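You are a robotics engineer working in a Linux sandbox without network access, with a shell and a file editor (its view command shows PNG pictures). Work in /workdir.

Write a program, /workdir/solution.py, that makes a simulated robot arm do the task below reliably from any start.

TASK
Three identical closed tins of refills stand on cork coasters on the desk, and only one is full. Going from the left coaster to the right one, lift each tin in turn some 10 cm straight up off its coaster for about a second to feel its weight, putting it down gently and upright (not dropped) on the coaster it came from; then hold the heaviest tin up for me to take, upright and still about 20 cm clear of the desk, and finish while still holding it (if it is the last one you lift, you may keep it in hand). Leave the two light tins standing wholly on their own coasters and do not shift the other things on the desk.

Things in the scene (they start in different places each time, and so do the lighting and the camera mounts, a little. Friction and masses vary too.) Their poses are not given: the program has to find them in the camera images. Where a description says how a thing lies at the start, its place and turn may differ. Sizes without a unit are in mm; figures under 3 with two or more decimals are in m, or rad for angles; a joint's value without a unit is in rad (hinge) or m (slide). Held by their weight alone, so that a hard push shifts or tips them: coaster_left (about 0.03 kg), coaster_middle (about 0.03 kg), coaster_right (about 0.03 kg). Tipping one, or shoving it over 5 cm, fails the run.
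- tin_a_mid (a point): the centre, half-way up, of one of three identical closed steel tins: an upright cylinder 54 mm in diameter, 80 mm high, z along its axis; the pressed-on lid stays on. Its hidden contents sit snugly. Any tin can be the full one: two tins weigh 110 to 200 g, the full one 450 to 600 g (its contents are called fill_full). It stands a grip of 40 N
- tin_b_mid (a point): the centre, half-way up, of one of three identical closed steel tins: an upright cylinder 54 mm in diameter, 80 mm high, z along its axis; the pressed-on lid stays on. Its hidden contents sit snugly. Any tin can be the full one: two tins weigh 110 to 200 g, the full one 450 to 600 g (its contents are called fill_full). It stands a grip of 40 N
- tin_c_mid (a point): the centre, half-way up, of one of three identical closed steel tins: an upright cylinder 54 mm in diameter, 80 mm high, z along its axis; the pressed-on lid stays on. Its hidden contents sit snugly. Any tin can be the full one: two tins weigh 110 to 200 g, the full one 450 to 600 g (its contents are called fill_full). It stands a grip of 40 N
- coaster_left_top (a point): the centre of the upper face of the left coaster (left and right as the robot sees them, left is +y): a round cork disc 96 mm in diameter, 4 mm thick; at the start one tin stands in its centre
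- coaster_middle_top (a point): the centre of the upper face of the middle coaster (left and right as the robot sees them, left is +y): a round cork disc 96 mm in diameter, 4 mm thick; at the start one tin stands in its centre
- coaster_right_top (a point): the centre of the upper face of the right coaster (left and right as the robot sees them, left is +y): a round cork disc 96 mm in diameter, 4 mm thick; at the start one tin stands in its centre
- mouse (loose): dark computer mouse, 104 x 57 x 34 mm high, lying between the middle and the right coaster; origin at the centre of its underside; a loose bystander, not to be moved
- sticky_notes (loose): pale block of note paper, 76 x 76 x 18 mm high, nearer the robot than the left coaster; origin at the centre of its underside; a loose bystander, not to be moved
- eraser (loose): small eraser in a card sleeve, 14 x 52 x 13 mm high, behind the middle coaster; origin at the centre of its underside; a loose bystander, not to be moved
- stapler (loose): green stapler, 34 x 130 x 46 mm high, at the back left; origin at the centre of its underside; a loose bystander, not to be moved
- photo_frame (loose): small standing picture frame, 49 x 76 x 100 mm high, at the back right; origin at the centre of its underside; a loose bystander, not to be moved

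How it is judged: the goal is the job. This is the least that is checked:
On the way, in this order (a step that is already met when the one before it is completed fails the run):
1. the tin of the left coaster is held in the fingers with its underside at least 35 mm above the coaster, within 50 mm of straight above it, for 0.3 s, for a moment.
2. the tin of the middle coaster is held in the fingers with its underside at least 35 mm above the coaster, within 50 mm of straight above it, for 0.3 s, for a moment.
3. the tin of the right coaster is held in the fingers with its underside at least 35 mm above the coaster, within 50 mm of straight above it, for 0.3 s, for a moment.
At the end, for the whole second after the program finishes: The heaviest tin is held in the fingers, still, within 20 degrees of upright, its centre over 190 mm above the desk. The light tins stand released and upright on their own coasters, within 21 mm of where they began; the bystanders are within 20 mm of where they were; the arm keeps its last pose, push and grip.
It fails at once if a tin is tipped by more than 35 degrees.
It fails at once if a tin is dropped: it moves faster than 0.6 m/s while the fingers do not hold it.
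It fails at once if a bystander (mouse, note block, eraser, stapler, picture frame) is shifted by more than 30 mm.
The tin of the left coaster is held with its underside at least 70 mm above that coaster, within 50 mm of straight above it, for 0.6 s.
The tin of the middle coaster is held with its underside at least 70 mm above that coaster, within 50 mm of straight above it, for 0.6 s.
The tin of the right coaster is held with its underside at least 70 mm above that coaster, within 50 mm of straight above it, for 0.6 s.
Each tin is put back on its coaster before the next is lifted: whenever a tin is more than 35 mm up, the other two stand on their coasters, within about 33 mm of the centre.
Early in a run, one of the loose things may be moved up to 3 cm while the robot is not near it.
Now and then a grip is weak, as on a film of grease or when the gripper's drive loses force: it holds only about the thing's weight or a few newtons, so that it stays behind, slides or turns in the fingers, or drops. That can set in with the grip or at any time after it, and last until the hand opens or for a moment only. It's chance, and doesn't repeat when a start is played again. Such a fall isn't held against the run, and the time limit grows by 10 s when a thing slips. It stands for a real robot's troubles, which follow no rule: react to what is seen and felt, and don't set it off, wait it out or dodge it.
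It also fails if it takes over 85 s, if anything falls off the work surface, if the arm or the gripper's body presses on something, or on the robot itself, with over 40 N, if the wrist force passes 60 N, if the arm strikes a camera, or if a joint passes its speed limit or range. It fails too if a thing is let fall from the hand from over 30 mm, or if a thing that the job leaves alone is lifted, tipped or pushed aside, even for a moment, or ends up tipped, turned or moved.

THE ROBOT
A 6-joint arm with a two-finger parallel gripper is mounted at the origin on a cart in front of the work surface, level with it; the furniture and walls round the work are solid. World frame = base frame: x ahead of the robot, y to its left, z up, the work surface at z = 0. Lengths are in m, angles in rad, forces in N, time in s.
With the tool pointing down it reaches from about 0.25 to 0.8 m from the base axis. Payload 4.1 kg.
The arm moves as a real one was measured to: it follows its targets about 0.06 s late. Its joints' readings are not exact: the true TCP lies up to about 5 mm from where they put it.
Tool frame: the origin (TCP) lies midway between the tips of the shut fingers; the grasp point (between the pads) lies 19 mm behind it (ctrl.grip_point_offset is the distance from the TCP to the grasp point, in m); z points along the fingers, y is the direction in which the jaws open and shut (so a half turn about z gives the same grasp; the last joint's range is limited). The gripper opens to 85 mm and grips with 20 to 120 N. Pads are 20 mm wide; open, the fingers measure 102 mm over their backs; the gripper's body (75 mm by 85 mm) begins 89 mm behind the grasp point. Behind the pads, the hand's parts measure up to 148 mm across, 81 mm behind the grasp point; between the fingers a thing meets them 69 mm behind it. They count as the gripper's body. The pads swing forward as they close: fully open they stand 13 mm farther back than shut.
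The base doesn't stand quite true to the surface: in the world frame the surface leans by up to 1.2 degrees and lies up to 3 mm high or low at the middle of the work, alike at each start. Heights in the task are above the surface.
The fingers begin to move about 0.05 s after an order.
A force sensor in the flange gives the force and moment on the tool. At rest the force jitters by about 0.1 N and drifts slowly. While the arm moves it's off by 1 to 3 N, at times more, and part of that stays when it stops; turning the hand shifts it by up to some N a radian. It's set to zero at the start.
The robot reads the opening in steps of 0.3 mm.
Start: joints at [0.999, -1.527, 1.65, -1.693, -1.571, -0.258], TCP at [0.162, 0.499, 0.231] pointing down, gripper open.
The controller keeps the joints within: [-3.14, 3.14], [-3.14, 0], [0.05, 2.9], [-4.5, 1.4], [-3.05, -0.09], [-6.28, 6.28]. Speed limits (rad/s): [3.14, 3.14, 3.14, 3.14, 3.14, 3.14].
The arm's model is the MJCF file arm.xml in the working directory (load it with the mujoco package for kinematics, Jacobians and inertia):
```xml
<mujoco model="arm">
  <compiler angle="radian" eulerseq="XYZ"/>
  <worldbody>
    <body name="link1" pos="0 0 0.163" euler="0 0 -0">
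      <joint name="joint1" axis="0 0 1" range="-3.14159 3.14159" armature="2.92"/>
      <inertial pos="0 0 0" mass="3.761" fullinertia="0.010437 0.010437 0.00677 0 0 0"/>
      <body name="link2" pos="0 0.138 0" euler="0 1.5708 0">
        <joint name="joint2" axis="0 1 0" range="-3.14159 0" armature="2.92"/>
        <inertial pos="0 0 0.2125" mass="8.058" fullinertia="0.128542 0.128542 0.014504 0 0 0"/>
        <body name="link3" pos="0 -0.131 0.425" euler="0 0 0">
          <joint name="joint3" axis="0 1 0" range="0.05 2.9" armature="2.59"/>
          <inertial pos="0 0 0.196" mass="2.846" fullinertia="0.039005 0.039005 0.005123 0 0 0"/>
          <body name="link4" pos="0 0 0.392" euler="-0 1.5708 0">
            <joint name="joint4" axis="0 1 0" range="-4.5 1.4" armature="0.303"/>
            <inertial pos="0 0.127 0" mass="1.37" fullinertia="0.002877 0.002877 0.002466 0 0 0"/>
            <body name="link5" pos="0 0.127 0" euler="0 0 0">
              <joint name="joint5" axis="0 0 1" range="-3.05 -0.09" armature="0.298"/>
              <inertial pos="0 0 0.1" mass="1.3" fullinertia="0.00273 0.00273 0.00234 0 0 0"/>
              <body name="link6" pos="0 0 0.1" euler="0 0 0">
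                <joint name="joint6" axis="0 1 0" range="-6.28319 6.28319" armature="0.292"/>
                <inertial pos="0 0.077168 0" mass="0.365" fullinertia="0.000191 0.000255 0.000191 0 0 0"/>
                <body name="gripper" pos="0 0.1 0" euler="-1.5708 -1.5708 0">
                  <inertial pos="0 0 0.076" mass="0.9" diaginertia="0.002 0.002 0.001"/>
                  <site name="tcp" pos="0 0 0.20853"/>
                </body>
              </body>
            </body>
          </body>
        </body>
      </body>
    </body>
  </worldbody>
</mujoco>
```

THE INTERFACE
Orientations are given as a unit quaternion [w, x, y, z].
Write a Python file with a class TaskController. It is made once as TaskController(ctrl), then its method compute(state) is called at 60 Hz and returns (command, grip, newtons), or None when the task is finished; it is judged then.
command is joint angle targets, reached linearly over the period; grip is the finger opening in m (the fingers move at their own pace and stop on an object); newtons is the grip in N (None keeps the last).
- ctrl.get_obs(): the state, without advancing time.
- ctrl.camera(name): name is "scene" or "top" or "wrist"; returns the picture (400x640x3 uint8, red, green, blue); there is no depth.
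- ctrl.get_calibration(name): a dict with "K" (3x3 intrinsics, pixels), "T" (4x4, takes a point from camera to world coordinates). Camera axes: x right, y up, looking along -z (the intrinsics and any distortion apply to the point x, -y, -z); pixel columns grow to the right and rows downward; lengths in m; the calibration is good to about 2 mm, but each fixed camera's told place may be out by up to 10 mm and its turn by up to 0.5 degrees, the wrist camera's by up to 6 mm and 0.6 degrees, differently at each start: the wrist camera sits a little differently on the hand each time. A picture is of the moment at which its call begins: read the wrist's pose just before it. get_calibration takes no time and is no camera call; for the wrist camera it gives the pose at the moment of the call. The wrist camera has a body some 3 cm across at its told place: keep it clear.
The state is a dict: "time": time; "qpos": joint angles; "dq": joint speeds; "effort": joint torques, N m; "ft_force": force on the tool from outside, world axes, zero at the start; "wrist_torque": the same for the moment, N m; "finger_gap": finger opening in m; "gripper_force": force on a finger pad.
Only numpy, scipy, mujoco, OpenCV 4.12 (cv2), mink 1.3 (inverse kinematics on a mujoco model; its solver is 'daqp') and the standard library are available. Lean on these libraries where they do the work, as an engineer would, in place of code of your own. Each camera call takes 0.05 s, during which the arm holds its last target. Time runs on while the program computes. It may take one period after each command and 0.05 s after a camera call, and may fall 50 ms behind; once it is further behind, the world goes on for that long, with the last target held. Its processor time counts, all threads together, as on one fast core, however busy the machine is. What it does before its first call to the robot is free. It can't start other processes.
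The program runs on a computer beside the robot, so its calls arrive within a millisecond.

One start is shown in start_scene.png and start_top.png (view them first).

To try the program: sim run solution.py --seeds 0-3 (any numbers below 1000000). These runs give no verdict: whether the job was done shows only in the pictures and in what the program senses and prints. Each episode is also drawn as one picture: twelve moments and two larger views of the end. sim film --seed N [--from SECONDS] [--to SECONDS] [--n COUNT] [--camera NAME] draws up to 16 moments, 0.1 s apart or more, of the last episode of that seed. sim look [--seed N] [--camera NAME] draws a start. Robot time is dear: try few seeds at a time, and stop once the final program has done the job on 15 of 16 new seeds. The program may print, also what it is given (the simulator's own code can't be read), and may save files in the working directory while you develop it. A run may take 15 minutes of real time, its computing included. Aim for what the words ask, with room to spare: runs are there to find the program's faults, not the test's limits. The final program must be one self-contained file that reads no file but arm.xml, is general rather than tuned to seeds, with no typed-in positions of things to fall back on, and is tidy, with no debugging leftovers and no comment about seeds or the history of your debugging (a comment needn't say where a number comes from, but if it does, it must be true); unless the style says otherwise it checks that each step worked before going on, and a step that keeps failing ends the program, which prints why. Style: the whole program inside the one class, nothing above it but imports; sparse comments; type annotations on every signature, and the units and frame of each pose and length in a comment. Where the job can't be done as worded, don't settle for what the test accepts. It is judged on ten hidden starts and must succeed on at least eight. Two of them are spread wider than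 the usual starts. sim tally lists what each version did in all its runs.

View /workdir/start_scene.png

View /workdir/start_top.png

```bash
cd /workdir; ls -la; sim --help; sim run --help; sim look --help; sim film --help; nproc
```

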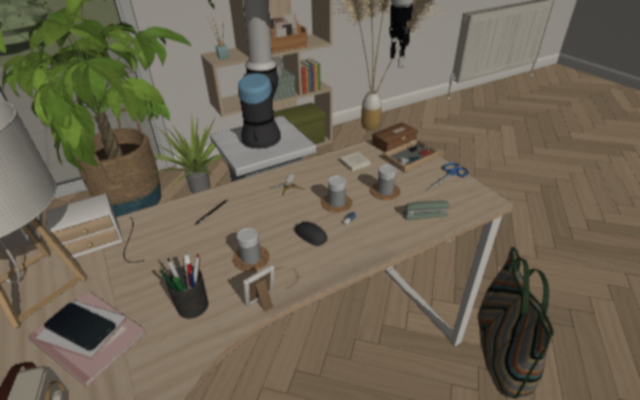

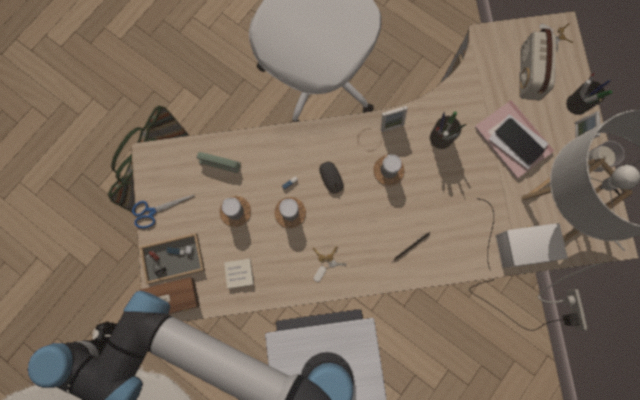

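```text
total 704
drwxr-xr-x  3 agent agent   4096 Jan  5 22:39 .
drwxr-xr-x 23 root  root    4096 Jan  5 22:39 ..
-rw-r--r--  1 agent agent   1909 Jan  1  1970 arm.xml
drwxr-xr-x  2 agent agent   4096 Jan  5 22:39 pics
-rw-r--r--  1 agent agent 300829 Jan  1  1970 start_scene.png
-rw-r--r--  1 agent agent 397388 Jan  1  1970 start_top.png
usage: sim [-h] {run,look,film,tally} ...

positional arguments:
  {run,look,film,tally}

options:
  -h, --help            show this help message and exit
usage: sim run [-h] [--seeds SEEDS] [--film] program

positional arguments:
  program

options:
  -h, --help     show this help message and exit
  --seeds SEEDS
  --film
usage: sim look [-h] [--seed SEED] [--camera CAMERA]

options:
  -h, --help       show this help message and exit
  --seed SEED
  --camera CAMERA
usage: sim film [-h] [--seed SEED] [--from START] [--to STOP] [--n N]
                [--camera CAMERA]

options:
  -h, --help       show this help message and exit
  --seed SEED
  --from START
  --to STOP
  --n N
  --camera CAMERA
4
```

```bash
cd /workdir; sim tally; for s in 1 2 3; do sim look --seed $s; done; sim look --seed 1 --camera wrist; ls -la pics
```

```text
no runs yet
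picture: /workdir/pics/look_1.png
picture: /workdir/pics/look_2.png
picture: /workdir/pics/look_3.png
picture: /workdir/pics/look_4.png
total 1256
drwxr-xr-x 2 agent agent   4096 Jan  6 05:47 .
drwxr-xr-x 3 agent agent   4096 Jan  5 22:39 ..
-rw-r--r-- 1 agent agent 311892 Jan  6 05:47 look_1.png
-rw-r--r-- 1 agent agent 313374 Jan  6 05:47 look_2.png
-rw-r--r-- 1 agent agent 315946 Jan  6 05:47 look_3.png
-rw-r--r-- 1 agent agent 323736 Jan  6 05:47 look_4.png
```

```bash
cd /workdir; python3 -c "
import cv2,numpy as np
a=[cv2.imread(f'pics/look_{i}.png') for i in (1,2,3,4)]
print([x.shape for x in a])
cv2.imwrite('m.png',np.vstack([np.hstack(a[:2]),np.hstack(a[2:])]))"
```

View /workdir/m.png

```text
[(400, 640, 3), (400, 640, 3), (400, 640, 3), (400, 640, 3)]
```

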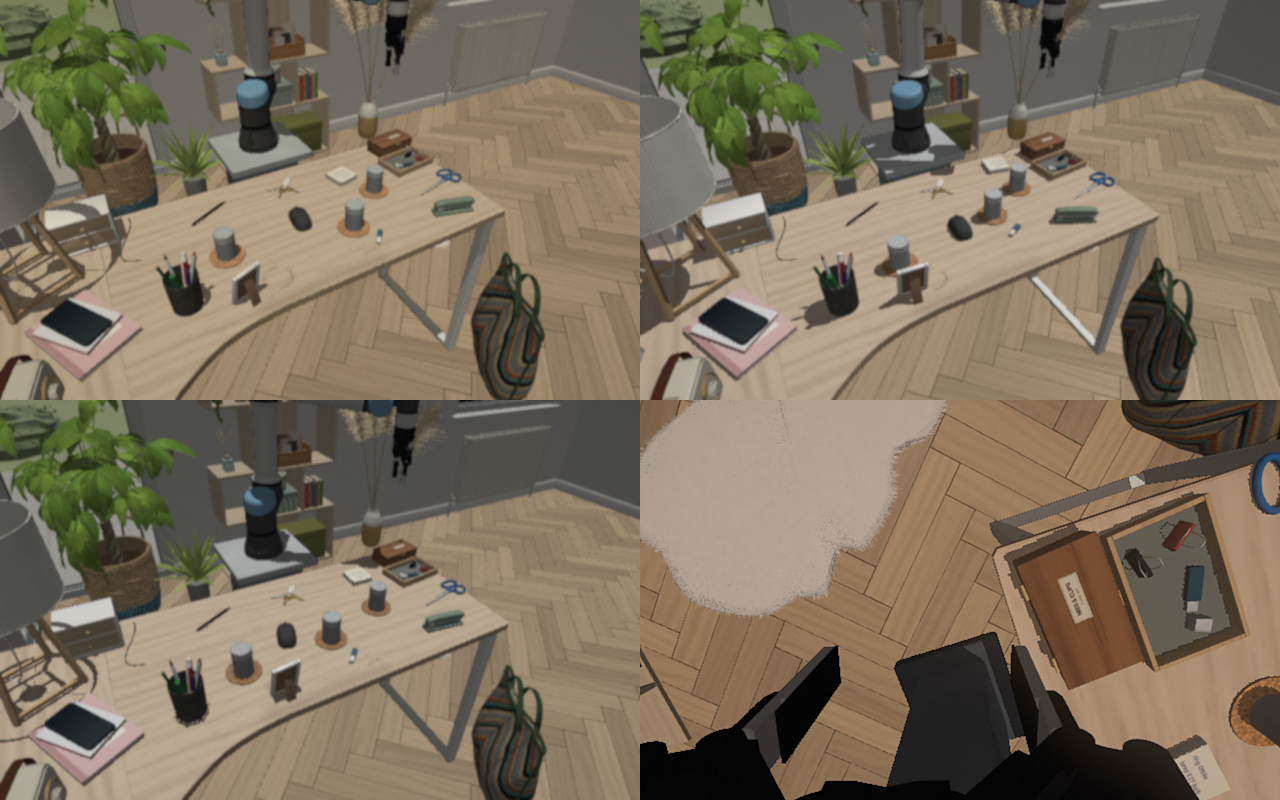

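```bash
cd /workdir; mkdir -p dev; cat > probe.py <<'E'
import numpy as np, pickle, time
class TaskController:
    def __init__(s, ctrl):
        s.c=ctrl
    def compute(s, st):
        np.set_printoptions(precision=4,suppress=True)
        d={}
        for n in ('scene','top','wrist'):
            cal=s.c.get_calibration(n); d[n]=(s.c.camera(n),cal); print(n,cal)
        print(st, s.c.grip_point_offset, [a for a in dir(s.c) if not a.startswith('_')])
        d['st']=st
        pickle.dump(d,open('dev/probe0.pkl','wb'))
        return None
E
sim run probe.py --seeds 0; for s in 1 2 3 4 5 6 7 8 9 10 11 12; do sim look --seed $s --camera top; done; ls dev
```

```text
seed 0: ran (1.45 s)
  peaks (forces smoothed over 0.04 s; joint_speed as a share of its limit): {'wrist_N': 0.02, 'joint_speed': 0.0}
  printed:
    scene {'K': array([[415.5479,   0.    , 323.481 ],
           [  0.    , 415.5479, 204.1901],
           [  0.    ,   0.    ,   1.    ]]), 'T': array([[ 0.494 , -0.5003,  0.7111,  1.3632],
           [ 0.869 ,  0.3116, -0.3845, -0.5023],
           [-0.0292,  0.8078,  0.5887,  0.7898],
           [ 0.    ,  0.    ,  0.    ,  1.    ]])}
    top {'K': array([[533.6934,   0.    , 315.8124],
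           [  0.    , 533.6934, 194.6944],
           [  0.    ,   0.    ,   1.    ]]), 'T': array([[-0.0004,  0.9799, -0.1995,  0.2151],
           [-0.9998,  0.0037,  0.02  ,  0.0246],
           [ 0.0203,  0.1995,  0.9797,  1.5752],
           [ 0.    ,  0.    ,  0.    ,  1.    ]])}
    wrist {'K': array([[375.745 ,   0.    , 322.9999],
           [  0.    , 375.745 , 201.0872],
           [  0.    ,   0.    ,   1.    ]]), 'T': array([[ 0.9516,  0.2975,  0.0773,  0.2   ],
           [-0.3073,  0.9219,  0.236 ,  0.5655],
           [-0.0011, -0.2483,  0.9687,  0.4208],
           [ 0.    ,  0.    ,  0.    ,  1.    ]])}
    {'time': 0.0, 'qpos': array([ 0.9989, -1.5271,  1.6496, -1.6932, -1.5708, -0.2581]), 'dq': array([ 0.0007, -0.0005, -0.0014, -0.0012, -0.0012, -0.    ]), 'effort': array([  0.2919, -24.5438, -22.9787,  -2.5289,   0.0296,   0.0036]), 'ft_force': array([0., 0., 0.]), 'wrist_torque': array([-0.    , -0.0007,  0.0004]), 'gripper_force': 0.0, 'finger_gap': 0.085273} 0.0188 ['IKError', 'camera', 'get_calibration', 'get_obs', 'grip_point_offset']
1 run
picture: /workdir/pics/look_5.png
picture: /workdir/pics/look_6.png
picture: /workdir/pics/look_7.png
picture: /workdir/pics/look_8.png
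picture: /workdir/pics/look_9.png
picture: /workdir/pics/look_10.png
picture: /workdir/pics/look_11.png
picture: /workdir/pics/look_12.png
picture: /workdir/pics/look_13.png
picture: /workdir/pics/look_14.png
picture: /workdir/pics/look_15.png
picture: /workdir/pics/look_16.png
probe0.pkl
```

```bash
cd /workdir; python3 -c "
import cv2,numpy as np
a=[cv2.resize(cv2.imread(f'pics/look_{i}.png')[80:320,160:500],None,fx=1.5,fy=1.5,interpolation=cv2.INTER_CUBIC) for i in range(5,17)]
cv2.imwrite('m.png',np.vstack([np.hstack(a[i:i+3]) for i in range(0,12,3)]))"
```

View /workdir/m.png

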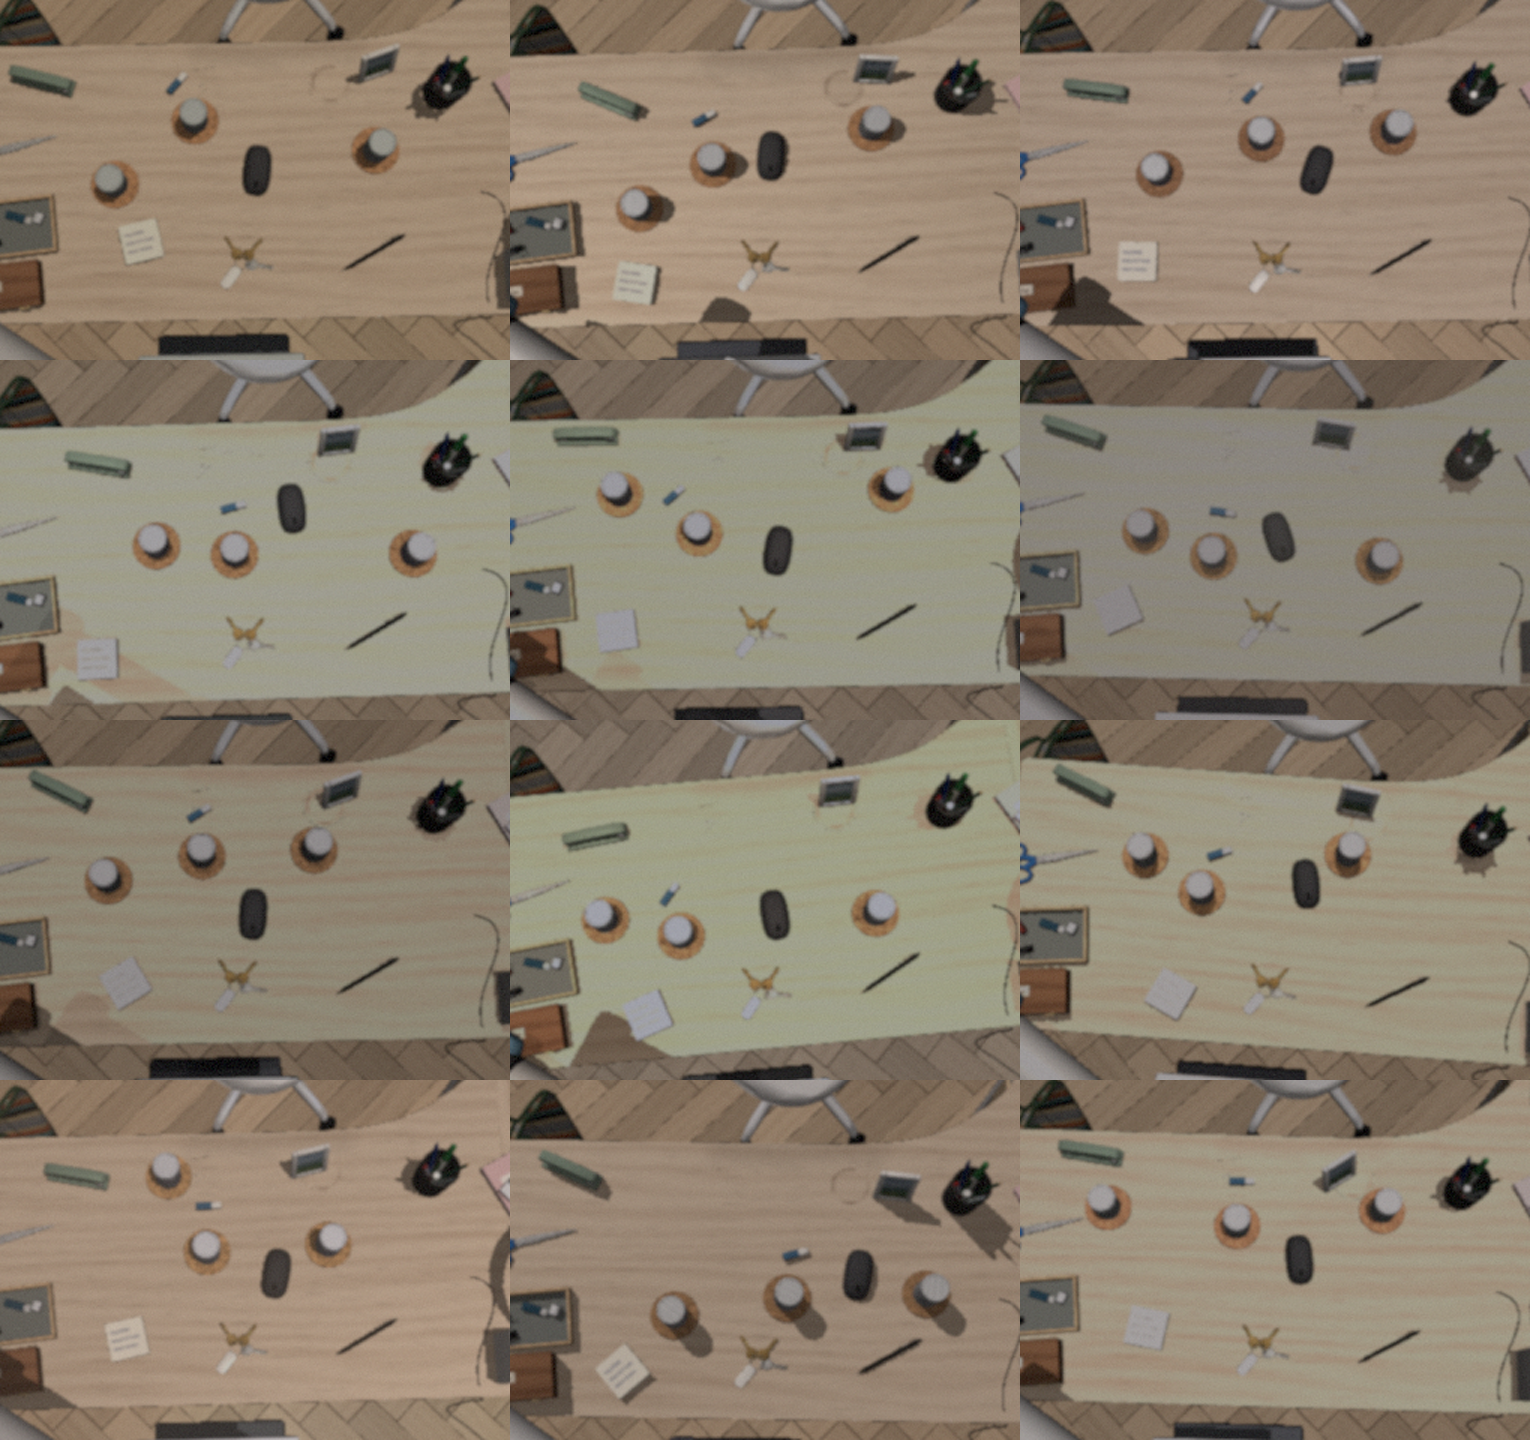

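```bash
cd /workdir; for s in $(seq 13 40); do sim look --seed $s --camera top >/dev/null; done; cat > dev/coarse.py <<'E'
import cv2,numpy as np,pickle,time,mujoco
np.set_printoptions(precision=4,suppress=True)
d=pickle.load(open('dev/probe0.pkl','rb')); cal=d['top'][1]
m=mujoco.MjModel.from_xml_path('arm.xml');D=mujoco.MjData(m);D.qpos[:]=d['st']['qpos'];mujoco.mj_forward(m,D)
T=np.eye(4);T[:3,:3]=D.site_xmat[0].reshape(3,3);T[:3,3]=D.site_xpos[0];print(T,np.linalg.inv(T)@d['wrist'][1]['T'])
def proj(P,cal):
    c=(P-cal['T'][:3,3])@cal['T'][:3,:3]*[1,-1,-1]; u=c@cal['K'].T; return (u[...,:2]/u[...,2:]).astype(np.float32)
res=.004
X,Y=np.meshgrid(np.arange(.15,.9,res),np.arange(-.65,.65,res),indexing='ij')
def rect(im,z): return cv2.remap(im,proj(np.dstack([X,Y,X*0+z]),cal),None,cv2.INTER_LINEAR,borderMode=cv2.BORDER_REPLICATE)
def det(img):
    f=img.astype(np.float32); w=(f[...,0]-f[...,2])/(f.sum(2)+30)
    fl=cv2.GaussianBlur(rect(w,.004),(0,0),.8); lid=cv2.blur(rect(w,.084),(7,7))
    a=np.linspace(0,2*np.pi,16,endpoint=False)
    def ring(r): return np.array([np.roll(fl,(-round(r*np.cos(t)/res),-round(r*np.sin(t)/res)),(0,1)) for t in a])
    i,o=ring(.04),ring(.058)
    s=np.sqrt(np.clip(np.sort(i-o,0)[4:12].mean(0),0,None)*np.clip(np.median(i,0)-lid,0,None))
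    out=[]
    for k in range(4):
        j=np.unravel_index(s.argmax(),s.shape); out.append((X[j],Y[j],s[j])); s[np.hypot(X-X[j],Y-Y[j])<.085]=0
    return np.array(out)
ims=[]
for i in range(5,45):
    im=cv2.imread(f'pics/look_{i}.png');t=time.time();o=det(im[...,::-1]);print(i-4,o[:,2],o[:3,:2].ravel(),round(time.time()-t,2))
    for k,p in enumerate(o): cv2.circle(im,tuple(proj(np.array([p[0],p[1],0]),cal).astype(int).tolist()),20,(0,255,0) if k<3 else (0,0,255),1)
    ims.append(im[80:300,170:490])
cv2.imwrite('m.png',np.vstack([np.hstack(ims[i:i+5]) for i in range(0,40,5)]))
E
python3 dev/coarse.py
```

View /workdir/m.png

```text
[[ 0.3086  0.9512 -0.0001  0.162 ]
 [ 0.9512 -0.3086 -0.0001  0.4993]
 [-0.0001 -0.     -1.      0.2311]
 [ 0.      0.      0.      1.    ]] [[ 0.0014  0.9687  0.2482  0.0747]
 [ 1.     -0.0016  0.0007  0.0157]
 [ 0.001   0.2482 -0.9687 -0.1897]
 [ 0.      0.      0.      1.    ]]
1 [0.1264 0.1263 0.1261 0.0706] [ 0.582 -0.294  0.51   0.23   0.642  0.074] 0.05
2 [0.1263 0.1262 0.1203 0.0736] [ 0.63  -0.266  0.462  0.202  0.554  0.058] 0.03
3 [0.1239 0.1237 0.1198 0.0686] [ 0.622 -0.29   0.534  0.182  0.606 -0.022] 0.03
4 [0.1583 0.1531 0.1531 0.0897] [ 0.51   0.15   0.494 -0.366  0.494 -0.006] 0.03
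5 [0.1462 0.1443 0.1432 0.0793] [ 0.626 -0.306  0.534  0.082  0.614  0.242] 0.03
6 [0.124  0.1237 0.1203 0.0877] [ 0.486  0.074  0.538  0.21   0.478 -0.258] 0.03
7 [0.1366 0.1327 0.1296 0.0799] [ 0.562  0.246  0.626 -0.17   0.614  0.058] 0.03
8 [0.1602 0.1596 0.1566 0.0884] [ 0.45   0.118  0.494 -0.27   0.478  0.27 ] 0.03
9 [0.1423 0.14   0.1362 0.0898] [ 0.614  0.214  0.538  0.098  0.618 -0.198] 0.03
10 [0.1096 0.1054 0.1053 0.0428] [ 0.554 -0.198  0.538  0.046  0.694  0.126] 0.03
11 [0.1187 0.1176 0.1173 0.0779] [ 0.41   0.13   0.446 -0.094  0.454 -0.37 ] 0.03
12 [0.1378 0.1339 0.1315 0.0741] [ 0.63   0.29   0.622 -0.266  0.59   0.026] 0.03
13 [0.1095 0.1095 0.1062 0.0501] [ 0.63   0.266  0.666 -0.306  0.582 -0.03 ] 0.03
14 [0.1278 0.1255 0.1235 0.084 ] [ 0.678  0.106  0.502 -0.23   0.606 -0.022] 0.03
15 [0.1301 0.127  0.1257 0.073 ] [ 0.666  0.242  0.518 -0.154  0.542  0.022] 0.03
16 [0.1435 0.1435 0.1394 0.0865] [ 0.582 -0.182  0.514  0.062  0.542  0.246] 0.03
17 [0.1128 0.1117 0.1107 0.0624] [ 0.602 -0.018  0.61   0.134  0.634 -0.254] 0.03
18 [0.1206 0.1175 0.1156 0.0805] [ 0.562 -0.226  0.598  0.262  0.53   0.082] 0.03
19 [0.1112 0.1064 0.0988 0.0484] [ 0.534 -0.346  0.49  -0.09   0.582  0.166] 0.03
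20 [0.1209 0.1201 0.1038 0.0607] [ 0.466  0.254  0.466  0.046  0.398 -0.166] 0.03
21 [0.1072 0.0984 0.0924 0.0661] [ 0.618 -0.242  0.466  0.186  0.53   0.062] 0.03
22 [0.1575 0.1557 0.1535 0.0841] [ 0.47  -0.038  0.546  0.194  0.562 -0.214] 0.03
23 [0.116  0.1126 0.1112 0.0664] [ 0.526  0.074  0.666  0.246  0.518 -0.238] 0.03
24 [0.141  0.1289 0.1192 0.074 ] [ 0.634 -0.018  0.59   0.166  0.526 -0.254] 0.03
25 [0.0971 0.0962 0.0911 0.0643] [ 0.51  -0.298  0.474 -0.094  0.486  0.102] 0.03
26 [0.1109 0.1083 0.1073 0.0671] [ 0.546 -0.254  0.542  0.154  0.422  0.21 ] 0.03
27 [0.1178 0.1175 0.1167 0.0743] [ 0.51   0.05   0.522 -0.322  0.574  0.166] 0.03
28 [0.115  0.1139 0.1118 0.0827] [ 0.454  0.066  0.506 -0.094  0.654  0.31 ] 0.03
29 [0.1299 0.1271 0.1256 0.0679] [ 0.478  0.15   0.478 -0.298  0.49  -0.046] 0.03
30 [0.1174 0.1024 0.0994 0.0754] [ 0.57  -0.318  0.502  0.178  0.546  0.01 ] 0.03
31 [0.1423 0.1379 0.1373 0.0905] [ 0.542  0.034  0.538 -0.166  0.582  0.186] 0.03
32 [0.1448 0.1431 0.143  0.0753] [ 0.63  -0.266  0.606  0.014  0.562  0.23 ] 0.03
33 [0.1208 0.1204 0.1202 0.0878] [ 0.498  0.206  0.618 -0.198  0.51   0.082] 0.03
34 [0.126  0.1194 0.1176 0.0709] [ 0.438  0.186  0.634 -0.242  0.606 -0.01 ] 0.03
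35 [0.1126 0.1037 0.0956 0.037 ] [ 0.466 -0.226  0.578 -0.05   0.578  0.19 ] 0.03
36 [0.1337 0.1334 0.1322 0.0801] [ 0.442  0.202  0.398 -0.162  0.474  0.03 ] 0.03
37 [0.1418 0.1398 0.135  0.0741] [ 0.658  0.274  0.638 -0.262  0.582  0.006] 0.03
38 [0.1298 0.1261 0.1187 0.0954] [ 0.526 -0.366  0.518 -0.05   0.522  0.09 ] 0.03
39 [0.1488 0.1462 0.1439 0.0716] [ 0.638 -0.298  0.546 -0.074  0.638  0.214] 0.03
40 [0.1192 0.1183 0.1128 0.0836] [ 0.502  0.134  0.518 -0.386  0.586 -0.082] 0.03
```

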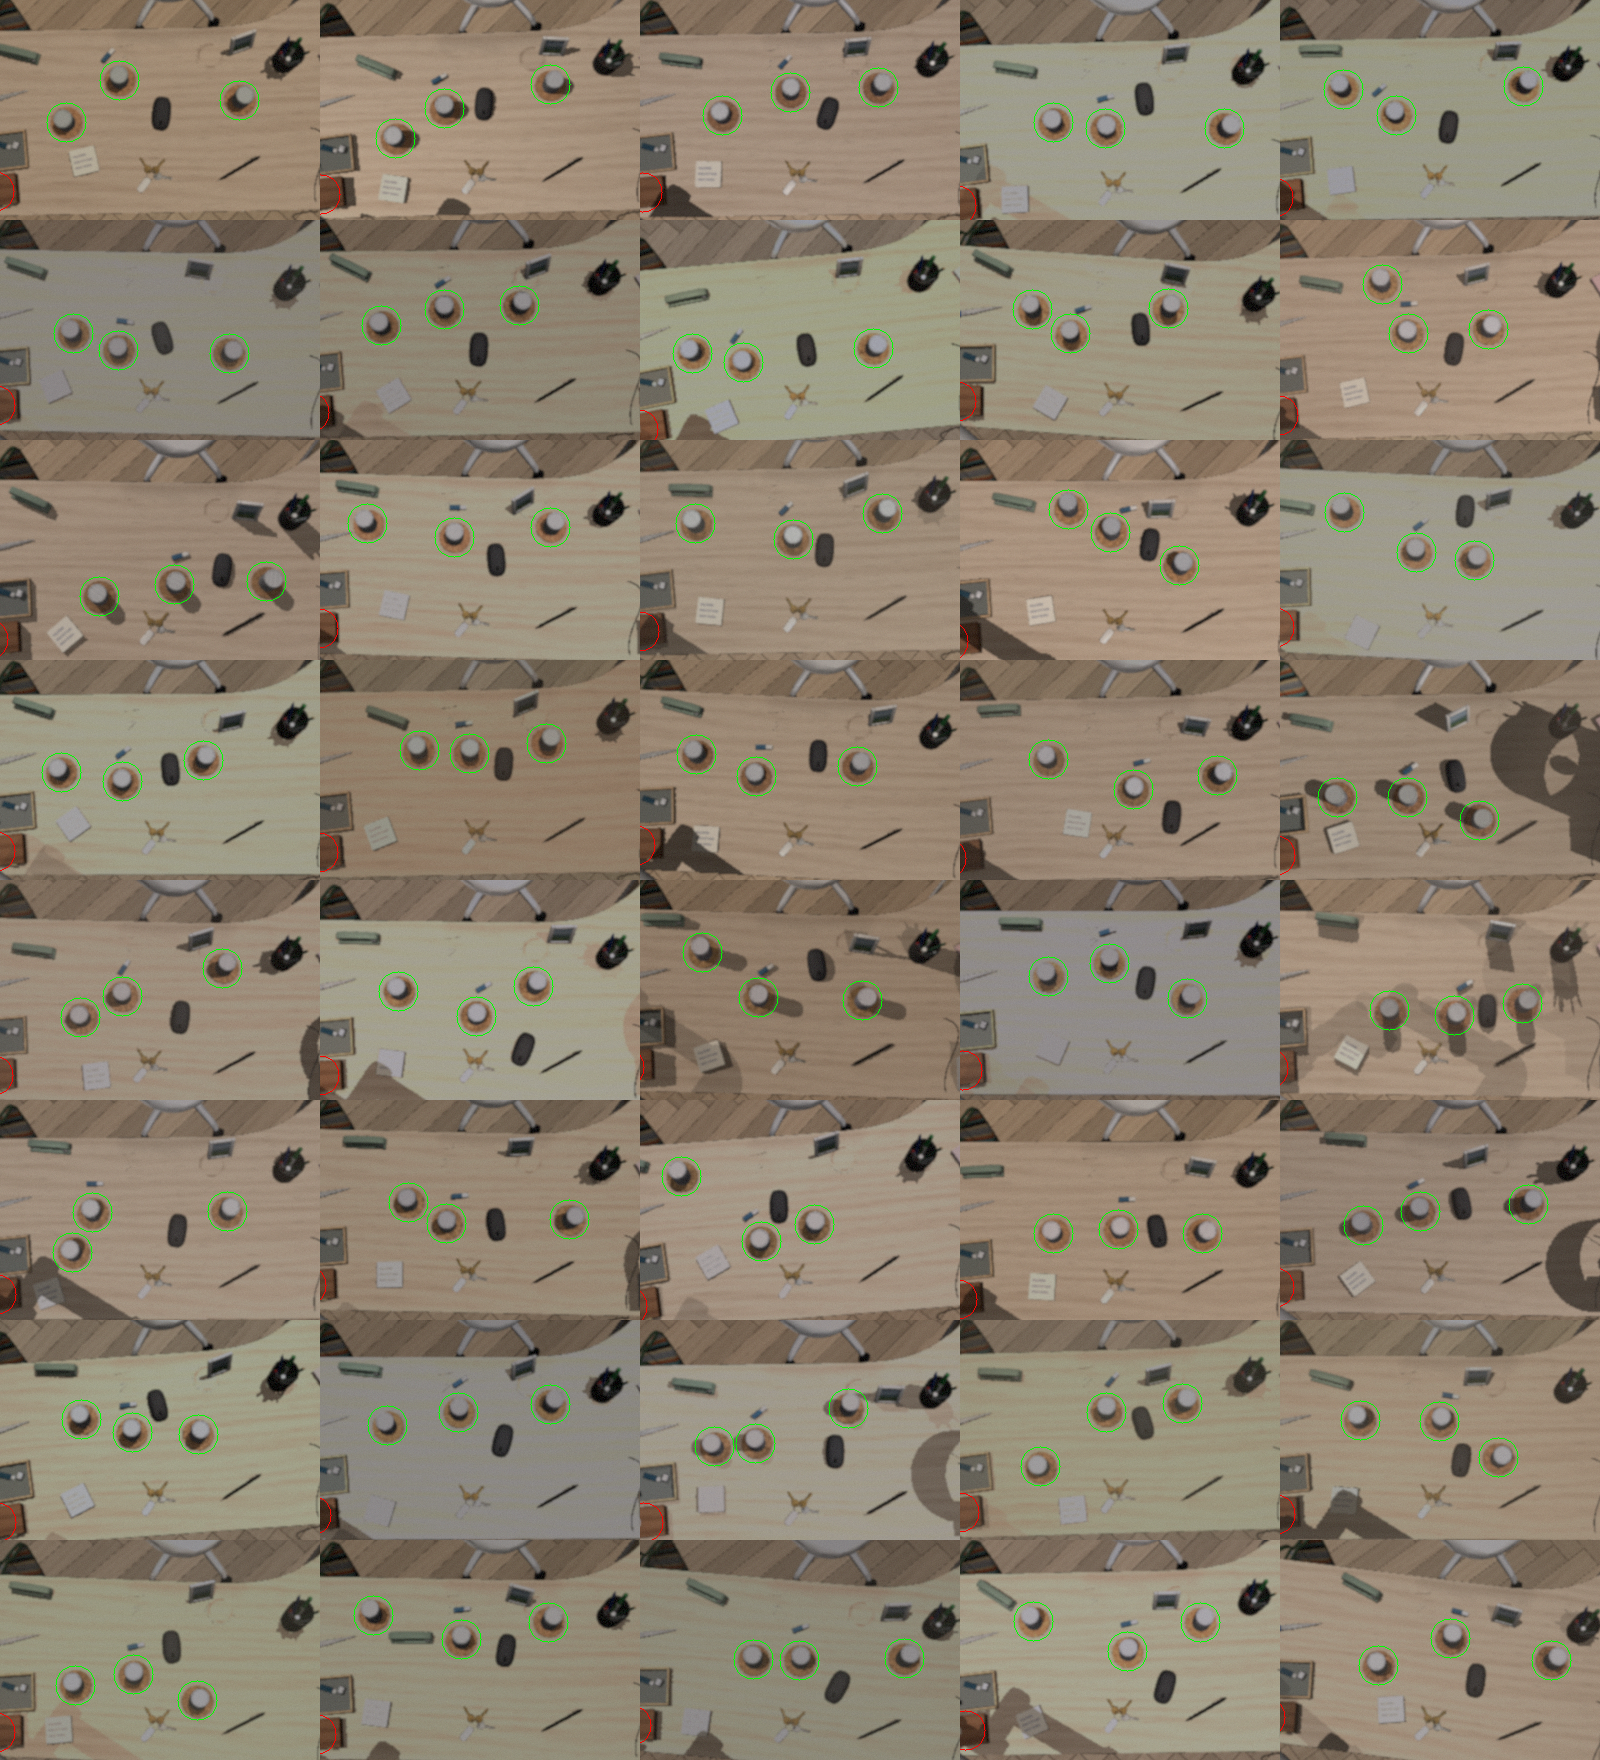

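```bash
cd /workdir; cat > probe.py <<'E'
import numpy as np, pickle, time, cv2, mujoco, mink, os
class TaskController:
    def __init__(s, ctrl):
        s.c=ctrl; s.m=mujoco.MjModel.from_xml_path('arm.xml'); s.cfg=mink.Configuration(s.m); s.fk=mink.Configuration(s.m)
        s.task=mink.FrameTask('tcp','site',1.,1.); s.g=None; s.log=[]
    def ik(s,p,y):
        R=np.array([[np.cos(y),np.sin(y),0],[np.sin(y),-np.cos(y),0],[0,0,-1]])
        s.task.set_target(mink.SE3.from_rotation_and_translation(mink.SO3.from_matrix(R),p))
        for _ in range(2): s.cfg.integrate_inplace(mink.solve_ik(s.cfg,[s.task],1.,'daqp',1e-6),1.)
        s.p,s.y=p,y
    def move(s,p,y,T):
        p0,y0=s.p,s.y;n=int(T*60)
        for i in range(1,n+1):
            u=i/n;u=u**3*(10-15*u+6*u*u); s.ik(p0+(np.array(p)-p0)*u,y0+(y-y0)*u); yield
        for i in range(15): yield
    def snap(s,n):
        st=s.c.get_obs();cal=s.c.get_calibration(n);im=s.c.camera(n);s.fk.update(st['qpos'])
        s.log.append(dict(n=n,im=im,cal=cal,st=st,p=s.p,y=s.y,T=s.fk.get_transform_frame_to_world('tcp','site').as_matrix()));return im,cal
    def run(s):
        s.cfg.update(s.st['qpos']);T=s.cfg.get_transform_frame_to_world('tcp','site').as_matrix();s.p=T[:3,3];s.y=np.arctan2(T[1,0],T[0,0])
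        img,cal=s.snap('top');s.snap('scene')
        def proj(P,cal):
            c=(P-cal['T'][:3,3])@cal['T'][:3,:3]*[1,-1,-1]; u=c@cal['K'].T; return (u[...,:2]/u[...,2:]).astype(np.float32)
        res=.004
        X,Y=np.meshgrid(np.arange(.15,.9,res),np.arange(-.65,.65,res),indexing='ij')
        def rect(im,z): return cv2.remap(im,proj(np.dstack([X,Y,X*0+z]),cal),None,cv2.INTER_LINEAR,borderMode=cv2.BORDER_REPLICATE)
        f=img.astype(np.float32); w=(f[...,0]-f[...,2])/(f.sum(2)+30)
        fl=cv2.GaussianBlur(rect(w,.004),(0,0),.8); lid=cv2.blur(rect(w,.084),(7,7))
        a=np.linspace(0,2*np.pi,16,endpoint=False)
        def ring(r): return np.array([np.roll(fl,(-round(r*np.cos(t)/res),-round(r*np.sin(t)/res)),(0,1)) for t in a])
        i,o=ring(.04),ring(.058)
        S=np.sqrt(np.clip(np.sort(i-o,0)[4:12].mean(0),0,None)*np.clip(np.median(i,0)-lid,0,None))
        out=[]
        for k in range(3):
            j=np.unravel_index(S.argmax(),S.shape); out.append((X[j],Y[j])); S[np.hypot(X-X[j],Y-Y[j])<.085]=0
        out.sort(key=lambda p:-p[1]);print(out)
        for k,p in enumerate(out):
            for y in ([np.pi/2,0,-np.pi/2] if k==0 else [-np.pi/2]):
                yield from s.move([*p,.14],y,1.5); s.snap('wrist')
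        pickle.dump(s.log,open(f'dev/w{len([f for f in os.listdir("dev") if f[0]=="w"])}.pkl','wb'))
    def compute(s, st):
        s.st=st
        if s.g is None: s.g=s.run()
        try: next(s.g)
        except StopIteration: return None
        return s.cfg.q.copy(),.085,30
E
for s in 0 4 20 23; do sim run probe.py --seeds $s; done
python3 -c "
import cv2,numpy as np,pickle
np.set_printoptions(precision=4,suppress=True)
rows=[]
for i in range(4):
    L=pickle.load(open(f'dev/w{i}.pkl','rb'))
    rows.append(np.hstack([L[k]['im'][...,::-1] for k in (2,4,6)]))
    for l in L[2:]: print(i,(np.linalg.inv(l['T'])@l['cal']['T'])[:3,3],l['T'][:3,3]-l['p'],l['st']['ft_force'])
cv2.imwrite('m.png',np.vstack(rows))"
```

View /workdir/m.png

```text
seed 0: ran (10.4 s)
  peaks (forces smoothed over 0.04 s; joint_speed as a share of its limit): {'wrist_N': 1.75, 'joint_speed': 0.62}
  printed:
    [(np.float64(0.5700000000000004), np.float64(0.1540000000000007)), (np.float64(0.4860000000000003), np.float64(-0.0019999999999994467)), (np.float64(0.5620000000000004), np.float64(-0.2819999999999997))]
seed 0 drawn, picture: /workdir/pics/film_2_0.png
1 run
seed 4: ran (10.4 s)
  peaks (forces smoothed over 0.04 s; joint_speed as a share of its limit): {'wrist_N': 1.68, 'joint_speed': 0.62}
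  printed:
    [(np.float64(0.5100000000000003), np.float64(0.12600000000000067)), (np.float64(0.4900000000000003), np.float64(-0.025999999999999468)), (np.float64(0.4780000000000003), np.float64(-0.3819999999999998))]
seed 4 drawn, picture: /workdir/pics/film_3_4.png
1 run
seed 20: ran (10.4 s)
  peaks (forces smoothed over 0.04 s; joint_speed as a share of its limit): {'wrist_N': 1.34, 'joint_speed': 0.62}
  printed:
    [(np.float64(0.4500000000000003), np.float64(0.21800000000000075)), (np.float64(0.4500000000000003), np.float64(0.010000000000000564)), (np.float64(0.3780000000000002), np.float64(-0.20599999999999963))]
seed 20 drawn, picture: /workdir/pics/film_4_20.png
1 run
seed 23: ran (10.4 s)
  peaks (forces smoothed over 0.04 s; joint_speed as a share of its limit): {'wrist_N': 1.84, 'joint_speed': 0.62}
  printed:
    [(np.float64(0.6420000000000005), np.float64(0.21000000000000074)), (np.float64(0.5020000000000003), np.float64(0.034000000000000585)), (np.float64(0.5020000000000003), np.float64(-0.2819999999999997))]
seed 23 drawn, picture: /workdir/pics/film_5_23.png
1 run
0 [ 0.0746  0.0157 -0.1897] [ 0. -0. -0.] [-1.4131  1.0363 -0.5285]
0 [ 0.0746  0.0157 -0.1897] [ 0. -0.  0.] [ 2.8491 -3.532   0.0197]
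0 [ 0.0746  0.0157 -0.1897] [0. 0. 0.] [-1.0868 -9.2123  0.2168]
0 [ 0.0746  0.0157 -0.1897] [ 0. -0.  0.] [-0.6793 -8.7483 -0.3612]
0 [ 0.0746  0.0157 -0.1897] [-0. -0. -0.] [-0.5734 -8.9623 -0.4062]
1 [ 0.0747  0.0157 -0.1897] [ 0. -0.  0.] [ 0.3475 -0.414  -0.3489]
1 [ 0.0746  0.0157 -0.1897] [-0. -0.  0.] [1.0963 3.0749 0.2825]
1 [ 0.0747  0.0157 -0.1897] [0. 0. 0.] [ 3.4676  3.9937 -0.4348]
1 [ 0.0746  0.0157 -0.1897] [ 0. -0. -0.] [ 4.0482  3.4268 -0.0099]
1 [ 0.0746  0.0157 -0.1897] [-0.  0. -0.] [3.2292 3.4622 0.1071]
2 [ 0.0747  0.0157 -0.1897] [ 0. -0.  0.] [-1.4614 -0.0193  0.5134]
2 [ 0.0746  0.0157 -0.1897] [-0. -0. -0.] [ 3.9442 -1.0775  0.9075]
2 [ 0.0746  0.0157 -0.1897] [-0. -0.  0.] [ 2.1255 -6.246   0.3047]
2 [ 0.0746  0.0157 -0.1897] [-0.  0. -0.] [ 2.2025 -6.0568  0.0842]
2 [ 0.0746  0.0157 -0.1897] [-0.  0. -0.] [ 2.9286 -6.1884  0.1638]
3 [ 0.0746  0.0157 -0.1897] [-0. -0. -0.] [-1.419   1.7155 -0.3641]
3 [ 0.0746  0.0157 -0.1897] [0. 0. 0.] [-1.9372 -3.2726  0.3418]
3 [ 0.0746  0.0157 -0.1897] [ 0. -0.  0.] [-6.7738 -2.321   0.3055]
3 [ 0.0746  0.0157 -0.1897] [-0. -0. -0.] [-6.2806 -2.5444 -0.1557]
3 [ 0.0746  0.0157 -0.1897] [-0. -0. -0.] [-6.4201 -1.8888 -0.2443]
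```

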